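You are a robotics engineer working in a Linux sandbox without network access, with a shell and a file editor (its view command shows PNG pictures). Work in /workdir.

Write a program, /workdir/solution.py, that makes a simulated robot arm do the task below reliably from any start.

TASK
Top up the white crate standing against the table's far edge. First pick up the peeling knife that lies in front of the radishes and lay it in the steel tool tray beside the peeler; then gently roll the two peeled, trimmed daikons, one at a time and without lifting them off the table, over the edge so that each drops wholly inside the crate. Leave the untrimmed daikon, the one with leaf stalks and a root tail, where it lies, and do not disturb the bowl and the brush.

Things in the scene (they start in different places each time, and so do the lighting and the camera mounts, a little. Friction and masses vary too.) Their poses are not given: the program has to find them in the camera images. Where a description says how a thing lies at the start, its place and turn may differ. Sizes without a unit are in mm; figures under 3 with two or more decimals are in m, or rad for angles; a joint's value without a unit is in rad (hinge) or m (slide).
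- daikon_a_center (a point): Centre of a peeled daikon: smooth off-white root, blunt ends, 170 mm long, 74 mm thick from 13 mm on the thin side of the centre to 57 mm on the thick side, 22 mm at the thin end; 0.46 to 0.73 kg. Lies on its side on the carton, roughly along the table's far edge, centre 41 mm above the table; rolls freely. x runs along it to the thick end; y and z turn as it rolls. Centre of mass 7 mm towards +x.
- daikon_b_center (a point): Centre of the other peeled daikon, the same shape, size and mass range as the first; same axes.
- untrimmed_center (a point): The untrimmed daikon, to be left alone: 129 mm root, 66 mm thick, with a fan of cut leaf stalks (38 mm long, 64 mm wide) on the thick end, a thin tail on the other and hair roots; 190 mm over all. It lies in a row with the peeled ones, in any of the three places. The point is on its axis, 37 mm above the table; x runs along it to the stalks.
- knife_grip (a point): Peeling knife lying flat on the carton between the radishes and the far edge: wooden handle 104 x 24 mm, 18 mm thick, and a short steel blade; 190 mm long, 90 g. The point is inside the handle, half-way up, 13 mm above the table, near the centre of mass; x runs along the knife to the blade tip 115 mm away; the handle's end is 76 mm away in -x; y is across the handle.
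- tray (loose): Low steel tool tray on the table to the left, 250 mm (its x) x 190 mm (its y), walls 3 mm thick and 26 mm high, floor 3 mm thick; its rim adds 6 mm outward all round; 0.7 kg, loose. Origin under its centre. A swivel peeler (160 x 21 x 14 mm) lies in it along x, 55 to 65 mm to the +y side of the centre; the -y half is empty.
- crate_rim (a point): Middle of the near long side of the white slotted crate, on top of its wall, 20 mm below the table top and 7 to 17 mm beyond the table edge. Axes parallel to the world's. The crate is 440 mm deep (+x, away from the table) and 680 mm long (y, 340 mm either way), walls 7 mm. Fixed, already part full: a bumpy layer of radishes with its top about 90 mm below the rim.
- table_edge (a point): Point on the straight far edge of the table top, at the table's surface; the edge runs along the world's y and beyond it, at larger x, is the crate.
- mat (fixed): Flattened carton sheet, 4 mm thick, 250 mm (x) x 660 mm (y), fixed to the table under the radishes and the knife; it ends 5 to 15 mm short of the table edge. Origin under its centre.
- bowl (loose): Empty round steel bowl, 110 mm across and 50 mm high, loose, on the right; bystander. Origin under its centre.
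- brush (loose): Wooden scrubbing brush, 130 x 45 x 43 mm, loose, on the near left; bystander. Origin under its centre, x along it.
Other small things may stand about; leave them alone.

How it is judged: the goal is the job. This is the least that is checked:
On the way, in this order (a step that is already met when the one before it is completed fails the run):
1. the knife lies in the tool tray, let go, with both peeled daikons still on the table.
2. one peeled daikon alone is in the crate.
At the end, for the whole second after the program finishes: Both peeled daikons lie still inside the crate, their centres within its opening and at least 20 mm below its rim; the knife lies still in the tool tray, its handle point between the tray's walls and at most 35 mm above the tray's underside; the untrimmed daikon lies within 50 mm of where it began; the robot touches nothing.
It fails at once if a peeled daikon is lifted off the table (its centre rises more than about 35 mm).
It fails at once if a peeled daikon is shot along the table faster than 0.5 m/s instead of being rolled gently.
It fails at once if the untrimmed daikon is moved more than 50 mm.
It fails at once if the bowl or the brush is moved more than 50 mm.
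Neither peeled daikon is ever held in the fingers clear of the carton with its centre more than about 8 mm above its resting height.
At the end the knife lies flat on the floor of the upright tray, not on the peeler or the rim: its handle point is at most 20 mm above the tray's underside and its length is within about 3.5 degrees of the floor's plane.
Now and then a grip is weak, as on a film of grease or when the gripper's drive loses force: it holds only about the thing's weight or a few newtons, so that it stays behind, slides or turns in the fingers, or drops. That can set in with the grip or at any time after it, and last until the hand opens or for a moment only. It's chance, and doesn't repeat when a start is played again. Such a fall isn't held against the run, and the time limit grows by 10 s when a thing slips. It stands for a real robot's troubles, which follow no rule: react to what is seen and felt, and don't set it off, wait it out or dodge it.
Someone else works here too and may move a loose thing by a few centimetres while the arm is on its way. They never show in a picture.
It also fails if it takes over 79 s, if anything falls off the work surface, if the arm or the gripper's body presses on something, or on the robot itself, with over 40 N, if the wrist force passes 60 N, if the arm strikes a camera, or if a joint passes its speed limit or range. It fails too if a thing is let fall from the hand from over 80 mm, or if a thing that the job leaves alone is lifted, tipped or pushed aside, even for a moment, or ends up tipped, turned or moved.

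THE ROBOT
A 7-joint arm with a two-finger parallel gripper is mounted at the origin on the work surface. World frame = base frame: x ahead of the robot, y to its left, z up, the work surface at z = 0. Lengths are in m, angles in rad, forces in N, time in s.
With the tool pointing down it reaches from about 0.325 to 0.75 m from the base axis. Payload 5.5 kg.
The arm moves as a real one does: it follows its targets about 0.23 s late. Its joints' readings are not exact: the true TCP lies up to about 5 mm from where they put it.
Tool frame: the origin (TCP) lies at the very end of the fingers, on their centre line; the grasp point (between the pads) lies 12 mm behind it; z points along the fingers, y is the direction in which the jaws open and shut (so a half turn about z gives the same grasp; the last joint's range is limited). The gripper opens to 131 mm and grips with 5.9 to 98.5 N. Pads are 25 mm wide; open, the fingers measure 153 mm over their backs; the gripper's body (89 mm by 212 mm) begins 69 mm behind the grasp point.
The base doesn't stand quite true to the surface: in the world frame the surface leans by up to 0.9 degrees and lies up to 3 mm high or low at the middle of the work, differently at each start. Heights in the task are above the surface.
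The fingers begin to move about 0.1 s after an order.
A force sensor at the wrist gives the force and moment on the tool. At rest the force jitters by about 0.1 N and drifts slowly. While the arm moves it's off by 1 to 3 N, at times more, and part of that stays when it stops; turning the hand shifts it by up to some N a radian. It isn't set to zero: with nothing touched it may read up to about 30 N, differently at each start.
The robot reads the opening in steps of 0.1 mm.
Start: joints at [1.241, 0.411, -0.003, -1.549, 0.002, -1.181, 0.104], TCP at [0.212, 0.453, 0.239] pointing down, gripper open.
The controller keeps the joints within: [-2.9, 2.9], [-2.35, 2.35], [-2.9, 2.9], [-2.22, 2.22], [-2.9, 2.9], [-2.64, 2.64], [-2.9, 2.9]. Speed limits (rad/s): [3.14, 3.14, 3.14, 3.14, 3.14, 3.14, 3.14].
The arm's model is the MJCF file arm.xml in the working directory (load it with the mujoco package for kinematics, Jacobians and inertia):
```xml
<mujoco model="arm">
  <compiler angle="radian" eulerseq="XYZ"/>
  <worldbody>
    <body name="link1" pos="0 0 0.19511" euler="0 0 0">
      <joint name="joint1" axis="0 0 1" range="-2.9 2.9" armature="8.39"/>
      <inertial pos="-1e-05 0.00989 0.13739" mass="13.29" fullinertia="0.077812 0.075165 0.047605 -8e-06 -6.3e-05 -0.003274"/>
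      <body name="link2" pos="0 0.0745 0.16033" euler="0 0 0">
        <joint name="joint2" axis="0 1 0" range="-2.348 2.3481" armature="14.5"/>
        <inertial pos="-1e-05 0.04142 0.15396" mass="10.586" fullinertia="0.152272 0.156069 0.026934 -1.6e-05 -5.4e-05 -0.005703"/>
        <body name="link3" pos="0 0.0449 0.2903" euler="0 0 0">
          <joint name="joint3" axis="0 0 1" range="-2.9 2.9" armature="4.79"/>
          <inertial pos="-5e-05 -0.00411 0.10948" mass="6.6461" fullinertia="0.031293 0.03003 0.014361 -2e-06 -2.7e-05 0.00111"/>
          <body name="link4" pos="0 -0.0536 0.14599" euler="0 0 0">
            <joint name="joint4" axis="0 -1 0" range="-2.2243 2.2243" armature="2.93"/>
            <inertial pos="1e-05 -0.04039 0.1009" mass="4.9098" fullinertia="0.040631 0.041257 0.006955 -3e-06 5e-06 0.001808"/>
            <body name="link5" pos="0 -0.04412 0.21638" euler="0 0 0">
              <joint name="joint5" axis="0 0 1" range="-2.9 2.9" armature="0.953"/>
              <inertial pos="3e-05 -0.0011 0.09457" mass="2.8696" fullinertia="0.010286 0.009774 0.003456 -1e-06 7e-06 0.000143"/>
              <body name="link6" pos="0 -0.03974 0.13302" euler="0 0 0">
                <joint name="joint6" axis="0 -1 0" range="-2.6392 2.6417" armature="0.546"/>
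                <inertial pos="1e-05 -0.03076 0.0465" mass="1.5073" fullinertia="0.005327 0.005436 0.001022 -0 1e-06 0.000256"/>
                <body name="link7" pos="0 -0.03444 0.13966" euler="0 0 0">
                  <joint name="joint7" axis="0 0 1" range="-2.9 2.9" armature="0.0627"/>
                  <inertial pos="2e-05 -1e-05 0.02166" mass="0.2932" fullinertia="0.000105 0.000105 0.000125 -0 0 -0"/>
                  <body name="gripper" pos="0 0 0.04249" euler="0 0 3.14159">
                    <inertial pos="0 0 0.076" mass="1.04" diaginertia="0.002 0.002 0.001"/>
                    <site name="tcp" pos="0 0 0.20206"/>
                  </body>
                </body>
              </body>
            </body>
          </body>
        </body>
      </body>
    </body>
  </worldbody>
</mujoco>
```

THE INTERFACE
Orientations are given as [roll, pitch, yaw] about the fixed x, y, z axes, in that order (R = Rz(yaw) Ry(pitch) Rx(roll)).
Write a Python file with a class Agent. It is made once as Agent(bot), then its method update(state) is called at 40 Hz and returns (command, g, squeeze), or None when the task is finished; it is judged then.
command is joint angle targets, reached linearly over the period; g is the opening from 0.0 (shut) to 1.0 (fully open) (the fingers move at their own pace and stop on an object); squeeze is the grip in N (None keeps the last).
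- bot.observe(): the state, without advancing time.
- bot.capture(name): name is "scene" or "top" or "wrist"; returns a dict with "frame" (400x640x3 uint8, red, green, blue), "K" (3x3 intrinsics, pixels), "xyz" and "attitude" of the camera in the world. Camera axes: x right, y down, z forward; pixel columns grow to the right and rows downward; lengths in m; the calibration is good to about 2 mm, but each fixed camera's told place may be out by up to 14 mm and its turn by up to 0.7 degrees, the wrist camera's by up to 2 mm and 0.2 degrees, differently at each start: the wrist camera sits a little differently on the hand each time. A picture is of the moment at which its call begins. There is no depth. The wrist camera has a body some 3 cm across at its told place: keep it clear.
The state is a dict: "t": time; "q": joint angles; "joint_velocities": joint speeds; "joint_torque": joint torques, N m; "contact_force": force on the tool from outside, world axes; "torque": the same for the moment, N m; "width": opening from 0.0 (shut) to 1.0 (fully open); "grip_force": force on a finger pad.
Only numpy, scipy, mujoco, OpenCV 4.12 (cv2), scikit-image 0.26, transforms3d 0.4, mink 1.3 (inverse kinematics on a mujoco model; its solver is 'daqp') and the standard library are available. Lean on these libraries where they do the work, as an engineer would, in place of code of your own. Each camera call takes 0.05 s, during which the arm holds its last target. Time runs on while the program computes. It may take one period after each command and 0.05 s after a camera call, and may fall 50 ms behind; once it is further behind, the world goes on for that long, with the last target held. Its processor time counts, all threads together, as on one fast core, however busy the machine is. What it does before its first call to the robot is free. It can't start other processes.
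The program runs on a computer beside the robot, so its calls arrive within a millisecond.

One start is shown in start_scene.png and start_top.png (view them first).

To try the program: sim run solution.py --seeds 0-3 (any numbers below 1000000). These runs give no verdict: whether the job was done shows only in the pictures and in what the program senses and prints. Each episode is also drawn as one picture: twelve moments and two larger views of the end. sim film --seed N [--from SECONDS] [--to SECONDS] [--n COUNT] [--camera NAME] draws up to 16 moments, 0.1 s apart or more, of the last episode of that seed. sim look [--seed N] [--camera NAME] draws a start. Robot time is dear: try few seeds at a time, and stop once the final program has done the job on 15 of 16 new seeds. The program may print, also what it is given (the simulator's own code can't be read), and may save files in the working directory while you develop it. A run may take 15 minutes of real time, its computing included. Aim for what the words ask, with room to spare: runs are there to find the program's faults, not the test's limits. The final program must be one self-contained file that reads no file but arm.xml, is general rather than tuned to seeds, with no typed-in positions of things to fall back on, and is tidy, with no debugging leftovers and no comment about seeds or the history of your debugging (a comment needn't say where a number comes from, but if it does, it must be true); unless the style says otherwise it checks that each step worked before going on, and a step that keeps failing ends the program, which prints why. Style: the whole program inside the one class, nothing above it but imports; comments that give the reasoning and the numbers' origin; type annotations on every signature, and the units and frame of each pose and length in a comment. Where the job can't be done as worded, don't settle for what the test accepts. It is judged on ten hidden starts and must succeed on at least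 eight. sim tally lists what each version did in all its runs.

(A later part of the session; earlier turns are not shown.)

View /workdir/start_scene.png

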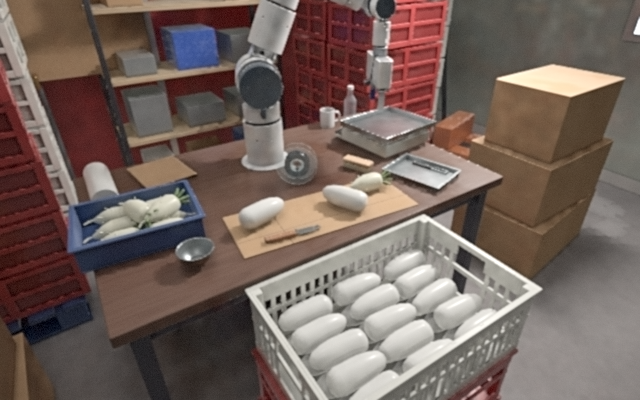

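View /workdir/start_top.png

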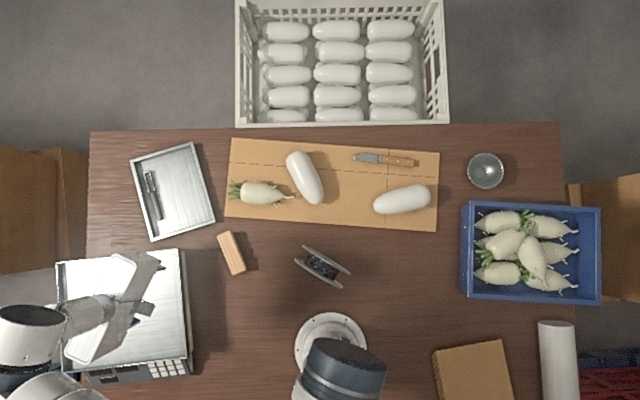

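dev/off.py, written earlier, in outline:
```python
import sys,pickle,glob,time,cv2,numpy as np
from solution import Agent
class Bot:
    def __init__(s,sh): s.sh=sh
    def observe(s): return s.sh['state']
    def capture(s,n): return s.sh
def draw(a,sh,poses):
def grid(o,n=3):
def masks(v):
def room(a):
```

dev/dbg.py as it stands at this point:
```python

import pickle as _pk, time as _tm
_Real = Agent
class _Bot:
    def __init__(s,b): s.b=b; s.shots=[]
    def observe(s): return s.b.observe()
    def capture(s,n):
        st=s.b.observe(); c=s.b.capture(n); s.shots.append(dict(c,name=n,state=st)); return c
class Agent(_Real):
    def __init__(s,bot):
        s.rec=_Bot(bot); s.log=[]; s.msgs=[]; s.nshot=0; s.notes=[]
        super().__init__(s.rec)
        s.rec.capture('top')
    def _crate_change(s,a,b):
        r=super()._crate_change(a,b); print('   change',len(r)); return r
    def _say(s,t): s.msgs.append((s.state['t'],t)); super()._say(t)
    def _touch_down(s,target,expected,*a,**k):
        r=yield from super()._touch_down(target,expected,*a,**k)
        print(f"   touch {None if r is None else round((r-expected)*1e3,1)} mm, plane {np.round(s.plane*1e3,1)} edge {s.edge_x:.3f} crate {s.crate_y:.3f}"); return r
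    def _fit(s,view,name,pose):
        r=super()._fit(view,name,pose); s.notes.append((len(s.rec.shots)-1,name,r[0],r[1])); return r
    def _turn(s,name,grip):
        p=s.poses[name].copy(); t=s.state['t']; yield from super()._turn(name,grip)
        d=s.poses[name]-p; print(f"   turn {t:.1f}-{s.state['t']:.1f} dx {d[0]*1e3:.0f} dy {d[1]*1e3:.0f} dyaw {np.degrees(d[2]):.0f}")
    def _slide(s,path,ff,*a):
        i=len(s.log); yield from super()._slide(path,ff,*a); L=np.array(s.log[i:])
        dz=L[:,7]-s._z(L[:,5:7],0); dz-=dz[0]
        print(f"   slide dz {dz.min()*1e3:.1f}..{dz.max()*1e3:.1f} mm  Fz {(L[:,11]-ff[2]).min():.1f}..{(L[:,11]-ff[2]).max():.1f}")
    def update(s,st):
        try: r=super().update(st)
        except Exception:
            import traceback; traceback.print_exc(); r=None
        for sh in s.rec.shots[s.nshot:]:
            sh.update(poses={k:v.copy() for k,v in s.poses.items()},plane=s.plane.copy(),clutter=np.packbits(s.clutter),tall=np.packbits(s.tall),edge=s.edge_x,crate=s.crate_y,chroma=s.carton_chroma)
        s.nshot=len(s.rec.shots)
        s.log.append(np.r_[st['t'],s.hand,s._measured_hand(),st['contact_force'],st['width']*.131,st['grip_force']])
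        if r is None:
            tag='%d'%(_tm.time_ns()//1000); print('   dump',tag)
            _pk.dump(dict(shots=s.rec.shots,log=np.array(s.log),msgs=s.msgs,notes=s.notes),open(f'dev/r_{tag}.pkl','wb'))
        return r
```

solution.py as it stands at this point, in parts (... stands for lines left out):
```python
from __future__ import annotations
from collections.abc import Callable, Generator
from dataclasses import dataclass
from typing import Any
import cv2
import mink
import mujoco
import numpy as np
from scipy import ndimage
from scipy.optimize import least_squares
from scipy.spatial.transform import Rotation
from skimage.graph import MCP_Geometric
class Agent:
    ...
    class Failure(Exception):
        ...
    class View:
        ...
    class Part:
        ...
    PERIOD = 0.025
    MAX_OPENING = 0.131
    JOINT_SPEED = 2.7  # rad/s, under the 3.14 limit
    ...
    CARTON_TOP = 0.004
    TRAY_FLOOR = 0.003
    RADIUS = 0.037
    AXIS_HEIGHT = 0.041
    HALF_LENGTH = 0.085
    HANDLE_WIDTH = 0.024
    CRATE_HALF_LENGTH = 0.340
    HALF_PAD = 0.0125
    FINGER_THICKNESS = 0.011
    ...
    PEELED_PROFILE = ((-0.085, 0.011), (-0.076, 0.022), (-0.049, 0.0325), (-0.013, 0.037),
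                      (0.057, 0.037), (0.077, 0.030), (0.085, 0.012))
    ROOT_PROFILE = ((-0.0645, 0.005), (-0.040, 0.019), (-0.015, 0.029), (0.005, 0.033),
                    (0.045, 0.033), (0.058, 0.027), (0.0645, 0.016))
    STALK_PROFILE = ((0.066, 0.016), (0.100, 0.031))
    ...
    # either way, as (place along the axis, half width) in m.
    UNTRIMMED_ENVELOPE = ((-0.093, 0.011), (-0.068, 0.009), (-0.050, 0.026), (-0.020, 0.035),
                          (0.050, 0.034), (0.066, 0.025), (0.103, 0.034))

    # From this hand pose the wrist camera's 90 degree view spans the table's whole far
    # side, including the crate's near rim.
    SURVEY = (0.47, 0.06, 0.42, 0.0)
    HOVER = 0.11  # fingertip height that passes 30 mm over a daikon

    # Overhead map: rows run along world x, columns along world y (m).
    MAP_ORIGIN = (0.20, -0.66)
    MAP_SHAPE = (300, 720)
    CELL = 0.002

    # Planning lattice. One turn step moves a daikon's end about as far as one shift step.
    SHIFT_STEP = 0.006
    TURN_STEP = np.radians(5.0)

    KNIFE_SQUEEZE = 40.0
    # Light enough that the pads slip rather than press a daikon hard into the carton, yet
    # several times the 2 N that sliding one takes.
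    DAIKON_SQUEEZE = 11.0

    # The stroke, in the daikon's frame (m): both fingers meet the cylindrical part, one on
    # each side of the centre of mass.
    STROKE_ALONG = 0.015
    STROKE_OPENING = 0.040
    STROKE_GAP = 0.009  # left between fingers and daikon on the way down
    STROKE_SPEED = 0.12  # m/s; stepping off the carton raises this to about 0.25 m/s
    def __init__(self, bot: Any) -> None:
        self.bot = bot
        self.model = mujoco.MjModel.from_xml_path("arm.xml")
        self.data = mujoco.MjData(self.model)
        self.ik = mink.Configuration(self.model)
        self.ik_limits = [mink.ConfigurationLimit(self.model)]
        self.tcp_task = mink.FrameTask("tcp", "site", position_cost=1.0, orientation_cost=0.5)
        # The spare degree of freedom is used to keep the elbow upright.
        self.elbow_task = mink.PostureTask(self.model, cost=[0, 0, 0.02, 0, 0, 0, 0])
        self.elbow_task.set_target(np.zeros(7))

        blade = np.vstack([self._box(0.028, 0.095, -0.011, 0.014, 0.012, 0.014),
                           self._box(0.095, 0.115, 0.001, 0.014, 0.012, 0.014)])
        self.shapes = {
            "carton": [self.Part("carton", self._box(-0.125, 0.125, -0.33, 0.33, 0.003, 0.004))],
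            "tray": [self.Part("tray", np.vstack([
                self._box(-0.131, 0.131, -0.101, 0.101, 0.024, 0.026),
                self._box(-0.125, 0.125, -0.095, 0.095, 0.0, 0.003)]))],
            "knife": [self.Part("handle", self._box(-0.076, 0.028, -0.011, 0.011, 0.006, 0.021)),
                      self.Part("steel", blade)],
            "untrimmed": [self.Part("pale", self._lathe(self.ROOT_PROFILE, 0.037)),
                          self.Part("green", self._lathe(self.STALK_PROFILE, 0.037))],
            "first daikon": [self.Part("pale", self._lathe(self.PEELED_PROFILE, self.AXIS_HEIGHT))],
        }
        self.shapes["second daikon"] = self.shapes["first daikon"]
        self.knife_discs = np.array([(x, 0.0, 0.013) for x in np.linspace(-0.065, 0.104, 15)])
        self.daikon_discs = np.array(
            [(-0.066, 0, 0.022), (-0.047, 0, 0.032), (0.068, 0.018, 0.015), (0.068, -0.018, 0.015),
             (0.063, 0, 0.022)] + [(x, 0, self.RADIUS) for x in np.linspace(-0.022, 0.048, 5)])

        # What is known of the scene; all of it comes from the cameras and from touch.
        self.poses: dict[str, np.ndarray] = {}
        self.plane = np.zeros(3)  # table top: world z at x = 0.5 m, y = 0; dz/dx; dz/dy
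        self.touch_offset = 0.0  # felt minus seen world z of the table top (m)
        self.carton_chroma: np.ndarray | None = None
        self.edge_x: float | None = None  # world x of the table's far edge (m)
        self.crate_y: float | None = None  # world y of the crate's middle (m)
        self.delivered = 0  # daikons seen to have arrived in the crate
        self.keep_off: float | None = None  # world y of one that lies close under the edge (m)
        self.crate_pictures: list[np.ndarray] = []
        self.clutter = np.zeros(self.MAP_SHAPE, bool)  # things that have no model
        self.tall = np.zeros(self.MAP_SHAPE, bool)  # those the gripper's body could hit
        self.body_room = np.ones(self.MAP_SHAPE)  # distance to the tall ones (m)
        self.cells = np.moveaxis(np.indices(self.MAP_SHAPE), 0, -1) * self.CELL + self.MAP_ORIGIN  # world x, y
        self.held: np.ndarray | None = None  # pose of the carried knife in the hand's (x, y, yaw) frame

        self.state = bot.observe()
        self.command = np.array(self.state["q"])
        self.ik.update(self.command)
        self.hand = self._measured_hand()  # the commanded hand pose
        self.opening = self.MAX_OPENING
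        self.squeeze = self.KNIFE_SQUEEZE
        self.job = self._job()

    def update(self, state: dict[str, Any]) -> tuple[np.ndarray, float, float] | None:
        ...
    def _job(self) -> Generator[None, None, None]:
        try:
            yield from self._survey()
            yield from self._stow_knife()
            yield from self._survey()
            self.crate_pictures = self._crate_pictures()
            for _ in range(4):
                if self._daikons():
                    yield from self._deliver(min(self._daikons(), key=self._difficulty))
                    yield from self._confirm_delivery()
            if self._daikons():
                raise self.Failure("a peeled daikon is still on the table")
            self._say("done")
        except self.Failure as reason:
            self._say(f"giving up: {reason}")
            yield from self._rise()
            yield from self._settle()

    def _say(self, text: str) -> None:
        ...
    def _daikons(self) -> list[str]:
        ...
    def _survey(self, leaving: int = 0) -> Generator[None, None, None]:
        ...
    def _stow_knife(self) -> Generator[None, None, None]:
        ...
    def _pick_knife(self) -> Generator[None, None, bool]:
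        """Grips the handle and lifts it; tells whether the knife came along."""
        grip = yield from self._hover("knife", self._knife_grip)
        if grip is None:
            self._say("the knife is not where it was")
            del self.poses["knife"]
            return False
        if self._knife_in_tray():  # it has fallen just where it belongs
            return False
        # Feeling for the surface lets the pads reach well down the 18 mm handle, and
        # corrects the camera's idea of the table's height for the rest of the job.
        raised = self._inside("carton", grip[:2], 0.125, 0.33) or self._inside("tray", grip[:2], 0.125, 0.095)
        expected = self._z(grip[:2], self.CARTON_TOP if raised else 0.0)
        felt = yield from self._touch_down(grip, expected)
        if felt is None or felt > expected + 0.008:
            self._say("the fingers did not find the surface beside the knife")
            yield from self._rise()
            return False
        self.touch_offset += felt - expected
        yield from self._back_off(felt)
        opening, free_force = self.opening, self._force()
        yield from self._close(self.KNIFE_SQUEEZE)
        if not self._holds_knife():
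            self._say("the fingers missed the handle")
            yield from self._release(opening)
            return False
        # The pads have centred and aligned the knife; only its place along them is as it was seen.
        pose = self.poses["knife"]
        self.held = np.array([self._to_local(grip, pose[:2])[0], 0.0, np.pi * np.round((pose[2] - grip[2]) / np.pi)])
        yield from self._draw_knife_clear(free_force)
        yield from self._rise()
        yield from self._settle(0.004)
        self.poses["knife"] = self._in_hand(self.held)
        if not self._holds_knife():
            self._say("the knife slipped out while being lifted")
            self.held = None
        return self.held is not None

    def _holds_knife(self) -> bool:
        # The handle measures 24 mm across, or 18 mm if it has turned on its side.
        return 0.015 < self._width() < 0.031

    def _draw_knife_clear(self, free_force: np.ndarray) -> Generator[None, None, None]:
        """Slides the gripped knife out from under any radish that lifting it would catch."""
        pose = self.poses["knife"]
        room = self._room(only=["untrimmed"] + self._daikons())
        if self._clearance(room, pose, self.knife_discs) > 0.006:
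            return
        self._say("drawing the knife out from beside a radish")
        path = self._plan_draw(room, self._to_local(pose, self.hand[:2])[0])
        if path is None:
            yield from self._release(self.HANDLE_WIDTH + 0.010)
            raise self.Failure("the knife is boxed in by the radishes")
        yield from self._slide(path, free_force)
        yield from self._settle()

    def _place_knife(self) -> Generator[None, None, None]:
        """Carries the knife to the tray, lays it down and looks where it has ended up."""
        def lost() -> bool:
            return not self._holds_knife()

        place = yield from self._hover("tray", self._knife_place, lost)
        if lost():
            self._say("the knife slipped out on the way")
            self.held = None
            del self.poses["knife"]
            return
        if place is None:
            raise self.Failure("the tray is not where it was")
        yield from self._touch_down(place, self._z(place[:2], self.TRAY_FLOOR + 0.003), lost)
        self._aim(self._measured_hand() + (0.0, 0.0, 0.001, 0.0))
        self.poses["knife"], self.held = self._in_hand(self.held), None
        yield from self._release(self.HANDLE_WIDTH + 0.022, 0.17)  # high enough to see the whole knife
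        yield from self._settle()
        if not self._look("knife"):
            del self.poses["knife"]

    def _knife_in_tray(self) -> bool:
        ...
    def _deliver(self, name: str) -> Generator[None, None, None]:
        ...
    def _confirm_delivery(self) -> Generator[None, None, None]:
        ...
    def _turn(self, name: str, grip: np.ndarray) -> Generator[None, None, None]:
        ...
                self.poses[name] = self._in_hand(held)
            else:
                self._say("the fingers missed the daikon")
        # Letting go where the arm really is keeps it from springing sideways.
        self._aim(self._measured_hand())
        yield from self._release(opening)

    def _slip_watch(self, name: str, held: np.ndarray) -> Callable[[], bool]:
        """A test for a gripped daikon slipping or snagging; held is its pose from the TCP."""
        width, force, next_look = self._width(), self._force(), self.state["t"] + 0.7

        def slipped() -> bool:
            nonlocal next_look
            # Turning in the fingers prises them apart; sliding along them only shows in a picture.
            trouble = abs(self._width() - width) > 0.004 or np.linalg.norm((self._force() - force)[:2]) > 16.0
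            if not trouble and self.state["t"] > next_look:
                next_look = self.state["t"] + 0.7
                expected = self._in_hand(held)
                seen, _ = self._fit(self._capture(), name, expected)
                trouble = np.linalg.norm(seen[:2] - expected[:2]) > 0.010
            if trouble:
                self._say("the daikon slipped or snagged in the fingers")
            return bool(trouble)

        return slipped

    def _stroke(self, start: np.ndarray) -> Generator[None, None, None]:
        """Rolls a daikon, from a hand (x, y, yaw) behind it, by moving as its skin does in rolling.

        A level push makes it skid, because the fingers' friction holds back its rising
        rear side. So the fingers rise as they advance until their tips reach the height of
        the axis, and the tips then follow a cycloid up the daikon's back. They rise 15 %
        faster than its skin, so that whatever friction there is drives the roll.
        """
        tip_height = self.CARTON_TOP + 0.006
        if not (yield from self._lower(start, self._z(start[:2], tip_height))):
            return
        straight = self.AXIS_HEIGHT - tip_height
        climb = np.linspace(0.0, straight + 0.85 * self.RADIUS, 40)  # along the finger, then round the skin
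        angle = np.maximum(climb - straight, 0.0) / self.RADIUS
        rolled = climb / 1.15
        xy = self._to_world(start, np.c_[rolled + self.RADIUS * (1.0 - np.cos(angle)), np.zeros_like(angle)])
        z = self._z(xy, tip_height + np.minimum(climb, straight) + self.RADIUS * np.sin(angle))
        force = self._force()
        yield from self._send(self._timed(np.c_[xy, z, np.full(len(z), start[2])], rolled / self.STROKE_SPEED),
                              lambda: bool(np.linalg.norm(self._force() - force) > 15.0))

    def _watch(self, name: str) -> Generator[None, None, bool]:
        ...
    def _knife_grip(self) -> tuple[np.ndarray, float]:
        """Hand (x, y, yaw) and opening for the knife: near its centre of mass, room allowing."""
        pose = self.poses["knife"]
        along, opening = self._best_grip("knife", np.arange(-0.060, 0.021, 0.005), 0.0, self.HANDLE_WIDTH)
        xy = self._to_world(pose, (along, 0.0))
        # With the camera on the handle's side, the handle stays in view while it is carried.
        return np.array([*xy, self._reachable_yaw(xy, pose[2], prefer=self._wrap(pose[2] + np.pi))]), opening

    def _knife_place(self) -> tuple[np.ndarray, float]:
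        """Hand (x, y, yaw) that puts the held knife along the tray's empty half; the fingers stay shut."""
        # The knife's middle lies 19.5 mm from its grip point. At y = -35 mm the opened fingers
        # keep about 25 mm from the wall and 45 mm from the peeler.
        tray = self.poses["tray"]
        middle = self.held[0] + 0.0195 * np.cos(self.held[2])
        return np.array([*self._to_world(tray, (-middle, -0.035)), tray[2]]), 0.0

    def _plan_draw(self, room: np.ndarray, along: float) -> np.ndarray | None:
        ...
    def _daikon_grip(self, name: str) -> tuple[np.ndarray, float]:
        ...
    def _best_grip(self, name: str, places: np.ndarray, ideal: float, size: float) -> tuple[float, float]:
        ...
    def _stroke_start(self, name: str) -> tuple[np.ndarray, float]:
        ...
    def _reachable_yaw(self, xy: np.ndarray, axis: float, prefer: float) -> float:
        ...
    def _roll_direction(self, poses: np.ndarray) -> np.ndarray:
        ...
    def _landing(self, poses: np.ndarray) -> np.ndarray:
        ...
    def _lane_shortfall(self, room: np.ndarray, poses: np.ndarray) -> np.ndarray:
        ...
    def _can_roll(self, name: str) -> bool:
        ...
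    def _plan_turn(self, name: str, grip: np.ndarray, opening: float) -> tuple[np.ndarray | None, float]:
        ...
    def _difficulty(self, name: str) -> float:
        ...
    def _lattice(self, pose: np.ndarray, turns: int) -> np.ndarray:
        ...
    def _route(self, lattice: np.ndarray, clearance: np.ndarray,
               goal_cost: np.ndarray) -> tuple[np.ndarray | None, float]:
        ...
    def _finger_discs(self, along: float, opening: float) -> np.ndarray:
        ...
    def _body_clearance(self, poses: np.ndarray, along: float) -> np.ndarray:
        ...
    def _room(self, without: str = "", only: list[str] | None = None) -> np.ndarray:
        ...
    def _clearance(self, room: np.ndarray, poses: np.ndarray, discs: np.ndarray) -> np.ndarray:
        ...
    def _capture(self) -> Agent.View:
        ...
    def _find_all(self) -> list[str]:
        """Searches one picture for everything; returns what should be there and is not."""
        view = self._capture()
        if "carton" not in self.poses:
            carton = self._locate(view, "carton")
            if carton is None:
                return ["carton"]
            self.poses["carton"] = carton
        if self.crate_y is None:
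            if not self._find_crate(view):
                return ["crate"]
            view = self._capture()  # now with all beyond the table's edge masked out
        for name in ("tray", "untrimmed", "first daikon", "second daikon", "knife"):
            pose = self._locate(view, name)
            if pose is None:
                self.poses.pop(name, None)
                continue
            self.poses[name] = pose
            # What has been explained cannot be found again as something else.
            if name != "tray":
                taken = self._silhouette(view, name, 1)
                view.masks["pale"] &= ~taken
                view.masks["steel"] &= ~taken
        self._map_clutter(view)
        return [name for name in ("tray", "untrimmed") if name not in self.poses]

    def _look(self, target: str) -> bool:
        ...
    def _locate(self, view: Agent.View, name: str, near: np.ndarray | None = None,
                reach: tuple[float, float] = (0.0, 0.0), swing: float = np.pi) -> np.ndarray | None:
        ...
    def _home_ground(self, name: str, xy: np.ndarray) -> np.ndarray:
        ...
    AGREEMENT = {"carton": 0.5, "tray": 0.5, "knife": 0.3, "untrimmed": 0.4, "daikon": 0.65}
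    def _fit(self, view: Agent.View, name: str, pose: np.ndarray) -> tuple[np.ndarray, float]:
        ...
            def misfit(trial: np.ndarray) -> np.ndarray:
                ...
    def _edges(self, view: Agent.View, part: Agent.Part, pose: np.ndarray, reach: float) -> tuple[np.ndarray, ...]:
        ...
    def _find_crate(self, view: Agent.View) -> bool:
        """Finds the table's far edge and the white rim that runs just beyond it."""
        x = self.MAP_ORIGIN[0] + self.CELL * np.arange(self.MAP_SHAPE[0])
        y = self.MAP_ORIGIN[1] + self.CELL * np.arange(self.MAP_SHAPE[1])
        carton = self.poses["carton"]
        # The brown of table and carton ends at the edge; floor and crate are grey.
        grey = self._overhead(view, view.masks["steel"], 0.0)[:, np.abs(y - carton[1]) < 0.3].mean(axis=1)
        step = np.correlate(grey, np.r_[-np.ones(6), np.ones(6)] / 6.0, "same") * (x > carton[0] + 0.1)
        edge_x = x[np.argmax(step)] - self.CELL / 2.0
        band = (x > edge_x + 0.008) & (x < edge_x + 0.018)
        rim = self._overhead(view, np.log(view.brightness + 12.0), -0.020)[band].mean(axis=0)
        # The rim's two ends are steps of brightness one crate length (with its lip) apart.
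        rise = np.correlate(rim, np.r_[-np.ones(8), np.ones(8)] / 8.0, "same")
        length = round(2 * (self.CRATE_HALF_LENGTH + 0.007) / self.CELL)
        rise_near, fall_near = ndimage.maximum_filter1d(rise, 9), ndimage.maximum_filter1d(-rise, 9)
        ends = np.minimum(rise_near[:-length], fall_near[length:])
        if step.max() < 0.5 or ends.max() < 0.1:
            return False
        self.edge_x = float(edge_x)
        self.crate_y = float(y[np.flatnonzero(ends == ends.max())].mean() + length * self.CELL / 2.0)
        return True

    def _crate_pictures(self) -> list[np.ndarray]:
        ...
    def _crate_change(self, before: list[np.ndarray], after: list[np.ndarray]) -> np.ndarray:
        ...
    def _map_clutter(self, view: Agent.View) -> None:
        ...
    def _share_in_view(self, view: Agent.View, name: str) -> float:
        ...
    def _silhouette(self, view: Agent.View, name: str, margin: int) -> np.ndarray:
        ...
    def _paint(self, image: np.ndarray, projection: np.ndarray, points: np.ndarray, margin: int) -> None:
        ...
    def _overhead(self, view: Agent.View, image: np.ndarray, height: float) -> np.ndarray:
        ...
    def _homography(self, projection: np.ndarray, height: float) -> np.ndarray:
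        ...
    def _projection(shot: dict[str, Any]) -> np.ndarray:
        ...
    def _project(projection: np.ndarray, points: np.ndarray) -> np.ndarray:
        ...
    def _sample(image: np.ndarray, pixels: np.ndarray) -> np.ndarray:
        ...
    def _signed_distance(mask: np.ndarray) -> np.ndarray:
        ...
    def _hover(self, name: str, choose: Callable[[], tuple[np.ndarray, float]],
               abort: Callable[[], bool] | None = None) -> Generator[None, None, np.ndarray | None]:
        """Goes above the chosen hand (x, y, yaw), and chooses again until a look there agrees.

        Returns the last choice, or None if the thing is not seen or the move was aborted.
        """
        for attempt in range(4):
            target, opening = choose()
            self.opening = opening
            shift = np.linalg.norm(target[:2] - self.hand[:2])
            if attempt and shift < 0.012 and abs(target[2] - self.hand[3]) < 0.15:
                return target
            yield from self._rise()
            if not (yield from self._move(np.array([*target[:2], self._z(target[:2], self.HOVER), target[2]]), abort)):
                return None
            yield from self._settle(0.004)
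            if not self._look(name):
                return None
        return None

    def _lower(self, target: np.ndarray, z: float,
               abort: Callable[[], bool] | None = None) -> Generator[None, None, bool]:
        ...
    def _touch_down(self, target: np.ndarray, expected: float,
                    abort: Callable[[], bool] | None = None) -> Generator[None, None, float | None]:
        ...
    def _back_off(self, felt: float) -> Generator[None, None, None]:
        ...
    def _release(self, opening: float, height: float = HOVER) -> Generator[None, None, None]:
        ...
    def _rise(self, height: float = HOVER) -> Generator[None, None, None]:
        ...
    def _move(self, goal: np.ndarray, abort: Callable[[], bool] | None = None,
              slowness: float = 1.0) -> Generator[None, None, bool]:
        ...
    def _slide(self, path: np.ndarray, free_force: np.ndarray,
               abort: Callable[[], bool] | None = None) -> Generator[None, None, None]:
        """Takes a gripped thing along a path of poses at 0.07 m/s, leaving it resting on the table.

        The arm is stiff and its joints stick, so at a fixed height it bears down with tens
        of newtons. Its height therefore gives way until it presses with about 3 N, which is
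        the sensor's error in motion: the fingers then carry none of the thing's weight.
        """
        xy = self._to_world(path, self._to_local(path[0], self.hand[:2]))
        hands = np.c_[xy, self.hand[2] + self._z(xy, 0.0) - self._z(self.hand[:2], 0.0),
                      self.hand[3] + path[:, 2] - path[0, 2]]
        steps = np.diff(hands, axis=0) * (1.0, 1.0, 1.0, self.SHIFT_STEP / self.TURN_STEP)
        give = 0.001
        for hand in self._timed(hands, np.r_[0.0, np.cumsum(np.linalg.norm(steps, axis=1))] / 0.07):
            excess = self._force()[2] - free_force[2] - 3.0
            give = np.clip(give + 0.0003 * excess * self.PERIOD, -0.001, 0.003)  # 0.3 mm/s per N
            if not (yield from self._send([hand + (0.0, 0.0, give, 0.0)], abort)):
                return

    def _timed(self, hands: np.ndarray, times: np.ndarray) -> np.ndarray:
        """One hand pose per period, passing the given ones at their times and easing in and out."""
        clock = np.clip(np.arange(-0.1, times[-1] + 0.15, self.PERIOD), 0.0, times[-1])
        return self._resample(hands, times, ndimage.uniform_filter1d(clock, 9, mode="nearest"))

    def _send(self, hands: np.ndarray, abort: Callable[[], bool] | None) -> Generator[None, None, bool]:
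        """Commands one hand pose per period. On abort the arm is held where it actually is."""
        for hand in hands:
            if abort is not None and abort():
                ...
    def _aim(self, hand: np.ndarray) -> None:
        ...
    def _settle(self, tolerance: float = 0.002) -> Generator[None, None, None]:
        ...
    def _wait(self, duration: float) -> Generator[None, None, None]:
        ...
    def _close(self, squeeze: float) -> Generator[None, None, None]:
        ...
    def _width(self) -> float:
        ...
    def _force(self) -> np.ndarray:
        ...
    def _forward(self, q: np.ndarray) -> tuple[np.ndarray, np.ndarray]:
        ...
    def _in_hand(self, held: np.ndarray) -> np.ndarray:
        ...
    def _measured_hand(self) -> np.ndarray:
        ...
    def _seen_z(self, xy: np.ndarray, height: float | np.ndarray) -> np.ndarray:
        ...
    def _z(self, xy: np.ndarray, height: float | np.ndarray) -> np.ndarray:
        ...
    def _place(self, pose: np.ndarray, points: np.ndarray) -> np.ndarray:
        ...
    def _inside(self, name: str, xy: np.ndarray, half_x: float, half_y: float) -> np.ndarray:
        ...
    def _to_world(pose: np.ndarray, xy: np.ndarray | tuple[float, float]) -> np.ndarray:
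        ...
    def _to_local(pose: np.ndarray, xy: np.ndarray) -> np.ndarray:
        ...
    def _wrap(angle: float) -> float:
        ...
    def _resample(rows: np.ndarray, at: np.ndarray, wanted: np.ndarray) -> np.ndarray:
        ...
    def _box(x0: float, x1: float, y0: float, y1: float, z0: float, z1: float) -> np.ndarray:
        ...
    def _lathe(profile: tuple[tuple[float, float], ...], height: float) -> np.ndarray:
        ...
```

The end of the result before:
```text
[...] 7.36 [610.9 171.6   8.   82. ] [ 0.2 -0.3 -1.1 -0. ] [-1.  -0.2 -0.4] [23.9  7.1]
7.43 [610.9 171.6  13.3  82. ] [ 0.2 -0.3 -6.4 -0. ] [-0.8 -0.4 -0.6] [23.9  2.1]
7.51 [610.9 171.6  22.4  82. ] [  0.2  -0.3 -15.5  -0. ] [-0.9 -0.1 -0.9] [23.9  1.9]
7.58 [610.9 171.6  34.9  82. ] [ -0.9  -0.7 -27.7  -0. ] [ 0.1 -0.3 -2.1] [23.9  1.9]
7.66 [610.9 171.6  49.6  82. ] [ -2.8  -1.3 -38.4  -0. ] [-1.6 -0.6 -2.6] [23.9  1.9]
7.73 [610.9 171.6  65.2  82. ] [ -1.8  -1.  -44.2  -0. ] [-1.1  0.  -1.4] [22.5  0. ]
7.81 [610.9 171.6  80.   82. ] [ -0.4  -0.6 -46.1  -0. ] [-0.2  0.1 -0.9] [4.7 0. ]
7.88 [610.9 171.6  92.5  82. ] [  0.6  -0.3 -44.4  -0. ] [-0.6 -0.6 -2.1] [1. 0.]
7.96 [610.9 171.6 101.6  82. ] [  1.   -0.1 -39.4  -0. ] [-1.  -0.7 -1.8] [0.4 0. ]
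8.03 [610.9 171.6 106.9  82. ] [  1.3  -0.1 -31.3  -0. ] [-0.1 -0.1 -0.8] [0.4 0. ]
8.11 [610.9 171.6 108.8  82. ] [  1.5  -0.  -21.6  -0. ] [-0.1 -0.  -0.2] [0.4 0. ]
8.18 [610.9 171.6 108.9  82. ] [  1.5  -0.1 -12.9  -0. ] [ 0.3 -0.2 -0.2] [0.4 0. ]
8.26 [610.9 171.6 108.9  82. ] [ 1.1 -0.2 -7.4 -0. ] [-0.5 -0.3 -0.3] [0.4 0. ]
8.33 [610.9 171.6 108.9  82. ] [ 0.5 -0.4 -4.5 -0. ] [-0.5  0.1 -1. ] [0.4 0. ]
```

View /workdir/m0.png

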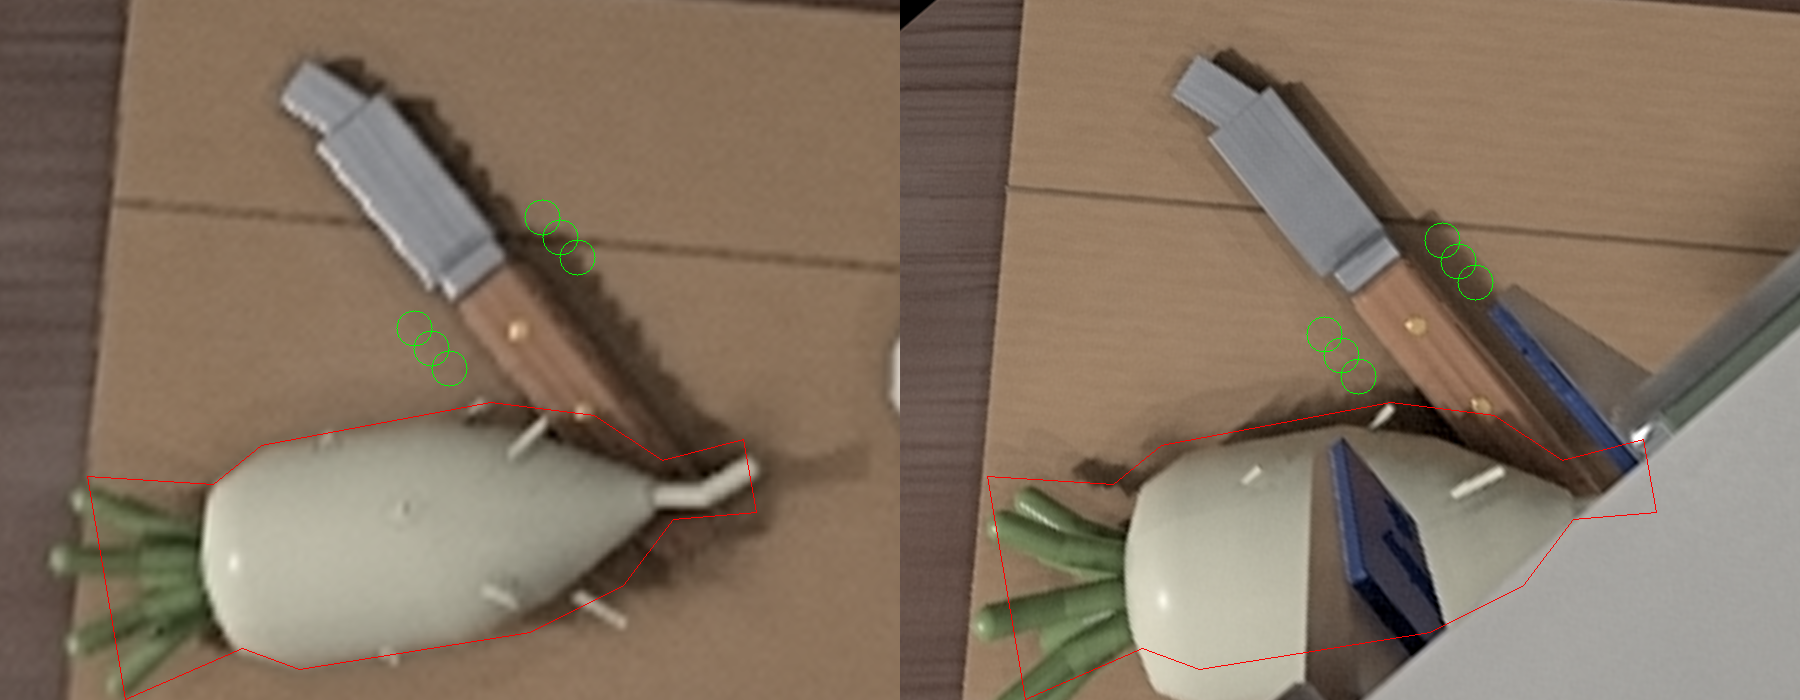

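```bash
cd /workdir; python - <<'E'
exec(open('dev/ed.py').read())
rep("    KNIFE_SQUEEZE = 40.0\n","    # Holds the 0.9 N knife many times over, yet lets it swivel flat if it lands end first.\n    KNIFE_SQUEEZE = 20.0\n")
rep("    HOVER = 0.11  # fingertip height that passes 30 mm over a daikon\n","    HOVER = 0.11  # fingertip height that passes 30 mm over a daikon\n    CARRY = 0.14  # at this one a knife that has swung blade down still clears the tray's wall\n")
between("        # The brown of table and carton ends","        band = (x >",'''        # The brown of table and carton ends at the edge; floor and crate are grey. Unlike a
        # daikon's side, that step runs the whole way across, hence the lower quartile.
        grey = self._overhead(view, view.features["steel"], 0.0)[:, np.abs(y - carton[1]) < 0.3]
        step = np.percentile(ndimage.gaussian_filter1d(grey, 2.0, axis=0, order=1), 25, axis=1)
        step[x < carton[0] + 0.11] = 0.0
        edge_x = x[np.argmax(step)]
''')
rep("if step.max() < 0.5 or","if step.max() < 0.01 or")
rep("        give = 0.001\n","        give = 0.0\n")
rep("-0.001, 0.003)  # 0.3","-0.001, 0.0025)  # 0.3")
rep('''        yield from self._slide(path, free_force)
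''','''        yield from self._slide(path, free_force, self._grip_is_weak)
''')
between("        yield from self._draw_knife_clear(free_force)","    def _holds_knife",'''        drawn = yield from self._draw_knife_clear(free_force)
        self.poses["knife"] = self._in_hand(self.held)
        if drawn:
            yield from self._rise(self.CARRY)
            yield from self._settle(0.004)
        else:
            yield from self._release(opening)
        if not (drawn and self._holds_knife()):
            self._say("the knife slipped out of the grip")
            self.held = None
        return self.held is not None

''')
between("    def _draw_knife_clear","    def _place_knife",'''    def _grip_is_weak(self) -> bool:
        return bool(self.state["grip_force"] < 0.4 * self.squeeze)

    def _draw_knife_clear(self, free_force: np.ndarray) -> Generator[None, None, bool]:
        """Slides the gripped knife out from under any radish that lifting it would catch.

        Tells whether it is free to be lifted.
        """
        pose = self.poses["knife"]
        room = self._room(only=["untrimmed"] + self._daikons())
        if self._clearance(room, pose, self.knife_discs) > 0.006:
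            return True
        self._say("drawing the knife out from beside a radish")
        path = self._plan_draw(room, self._to_local(pose, self.hand[:2])[0])
        if path is None:
            yield from self._release(self.HANDLE_WIDTH + 0.010)
            raise self.Failure("the knife is boxed in by the radishes")
        drawn = yield from self._slide(path, free_force, self._slip_watch("knife", self.held))
        yield from self._settle()
        return drawn

''')
rep('''        place = yield from self._hover("tray", self._knife_place, lost)
''','''        place = None
        if (yield from self._move(self._carry_waypoint(), lost)):
            place = yield from self._hover("tray", self._knife_place, self.CARRY, lost)
''')
rep('''            self.held = None
            del self.poses["knife"]
            return
''','''            self.knife_yaw, self.held = self._in_hand(self.held)[2], None
            del self.poses["knife"]
            return
''')
rep('''        self.poses["knife"], self.held = self._in_hand(self.held), None
''','''        self.poses["knife"], self.held = self._in_hand(self.held), None
        self.knife_yaw = self.poses["knife"][2]
''')
rep('''        self.held: np.ndarray | None''','''        self.knife_yaw = 0.0  # its world yaw when it last left the hand
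        self.held: np.ndarray | None''')
rep('''            pose = self._locate(view, name)
            if pose is None:
''','''            pose = self._locate(view, name)
            if name == "knife" and pose is not None and "tray" in self.poses \\
                    and self._inside("tray", pose[:2], 0.125, 0.095):
                # Steel on steel, the blade does not show which way the knife points.
                pose = self._locate(view, name, np.array([*pose[:2], self.knife_yaw]), (0.07, 0.07), np.pi / 2)
            if pose is None:
''')
rep('''    def _knife_place(''','''    def _carry_waypoint(self) -> np.ndarray:
        """Hand pose at the carton's left end, reached without carrying the knife over the radishes."""
        end_y = self._to_world(self.poses["carton"], (0.1, 0.33))[1]
        if self.hand[1] > end_y - 0.03:
            return self.hand
        ends = np.array([(x, end_y) for x in np.arange(0.45, self.edge_x - 0.07, 0.01)])
        shifts = np.linspace(0.0, 1.0, 20)[:, None, None] * (ends - self.hand[:2])
        poses = self._in_hand(self.held) + np.pad(shifts, ((0, 0), (0, 0), (0, 1)))
        room = self._clearance(self._room(only=["untrimmed"] + self._daikons()), poses, self.knife_discs)
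        # Beyond 60 mm more room is no gain; among equals, the way farthest from the table's edge.
        end = ends[np.argmax(np.minimum(room, 0.06).mean(axis=0) - 0.01 * ends[:, 0])]
        return np.array([*end, self._z(end, self.CARRY), self.hand[3]])

    def _knife_place(''')
rep('''               abort: Callable[[], bool] | None = None) -> Generator[None, None, np.ndarray | None]:''','''               height: float = HOVER, abort: Callable[[], bool] | None = None,
               ) -> Generator[None, None, np.ndarray | None]:''')
rep("self._z(target[:2], self.HOVER), target[2]","self._z(target[:2], height), target[2]")
rep('''               abort: Callable[[], bool] | None = None) -> Generator[None, None, None]:
        """Takes a gripped''','''               abort: Callable[[], bool]) -> Generator[None, None, bool]:
        """Takes a gripped''')
rep('''abort)):
                return

    def _timed''','''abort)):
                return False
        return True

    def _timed''')
between("    def _slip_watch","    def _stroke(",'''    def _slip_watch(self, name: str, held: np.ndarray) -> Callable[[], bool]:
        """A test for a thing slipping or snagging while it is slid; held is its pose in the hand."""
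        width, force, next_look = self._width(), self._force(), self.state["t"] + 0.6

        def slipped() -> bool:
            nonlocal next_look
            # Turning in the fingers prises them apart; sliding along them shows only in a picture.
            trouble = (abs(self._width() - width) > 0.004 or self.state["grip_force"] < 0.4 * self.squeeze
                       or np.linalg.norm((self._force() - force)[:2]) > 16.0)
            if not trouble and self.state["t"] > next_look:
                next_look = self.state["t"] + 0.6
                expected = self._in_hand(held)
                seen, _ = self._fit(self._capture(), name, expected)
                trouble = np.linalg.norm(seen[:2] - expected[:2]) > 0.010
            if trouble:
                self._say(f"the {name} slipped or snagged in the fingers")
            return bool(trouble)

        return slipped

''')
between("    def _grip_is_weak","    def _draw_knife_clear","")
rep('''            self._say("done")
''','''            yield from self._wait(1.5)  # for rocking in the crate that is too slight to see
            self._say("done")
''')
save()
d=open('dev/dbg.py').read()
d=d.replace("yield from super()._slide(path,ff,*a); L=","r=yield from super()._slide(path,ff,*a); L=").replace(""".max():.1f}")
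    def update""",""".max():.1f}"); return r
    def _look(s,t):
        b=dict(s.poses); r=super()._look(t)
        for n in b:
            d=s.poses[n]-b[n]
            if np.hypot(*d[:2])>.011 or abs(d[2])>.12: print(f"   {s.state['t']:.1f} moved {n} {np.round(d*[1e3,1e3,57.3])}")
        if t=='knife' and s._knife_in_tray(): print('   knife in tray at',np.round(s._to_local(s.poses['tray'],s.poses['knife'][:2])*1e3))
        return r
    def update""")
d=d.replace("print('   change',len(r)); return r","return r")
open('dev/dbg.py','w').write(d)
E
cat > dev/surv.py <<'E'
import sys;sys.path.insert(0,'dev')
from off import *
o=[]
for f in sorted(glob.glob('dev/s*.pkl')):
    if len(sys.argv)>1 and f[5:-4] not in sys.argv[1].split(','): continue
    sh=pickle.load(open(f,'rb'))['shots'][1];a=Agent(Bot(sh));m=a._find_all();print(f,m,a.edge_x,a.crate_y,a.carton_chroma,a.plane)
    im=draw(a,sh,a.poses);P=a._projection(sh)
    if a.edge_x:
      for dy in(-.34,.34):
        p=a._project(P,np.array([[a.edge_x+d,a.crate_y+dy,a._seen_z(np.array([a.edge_x,a.crate_y+dy]),-.02)] for d in(-.02,.04)]));cv2.line(im,*map(tuple,p.astype(int).tolist()),(0,0,255))
      p=a._project(P,np.array([[a.edge_x,y,a._seen_z(np.array([a.edge_x,y]),0)] for y in(-.1,.1)]));cv2.line(im,*map(tuple,p.astype(int).tolist()),(0,0,255))
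    o+=[im[:267],room(a)]
cv2.imwrite('m1.png',grid(o,4))
E
python dev/surv.py
```

View /workdir/m1.png

```text
dev/s10.pkl [] 0.69 -0.069 [0.18  0.203] [-0.002 -0.01   0.008]
dev/s14.pkl [] 0.694 -0.04099999999999998 [0.157 0.183] [-0.001  0.009 -0.005]
dev/s49.pkl [] 0.692 -0.07300000000000001 [0.14  0.171] [-0.001  0.     0.014]
dev/s52.pkl [] 0.688 -0.025999999999999968 [0.178 0.212] [-0.004 -0.004  0.005]
dev/s7.pkl [] 0.69 -0.034999999999999976 [0.141 0.21 ] [0.    0.006 0.011]
dev/s9.pkl [] 0.69 -0.065 [0.173 0.193] [-0.002 -0.007 -0.003]
```

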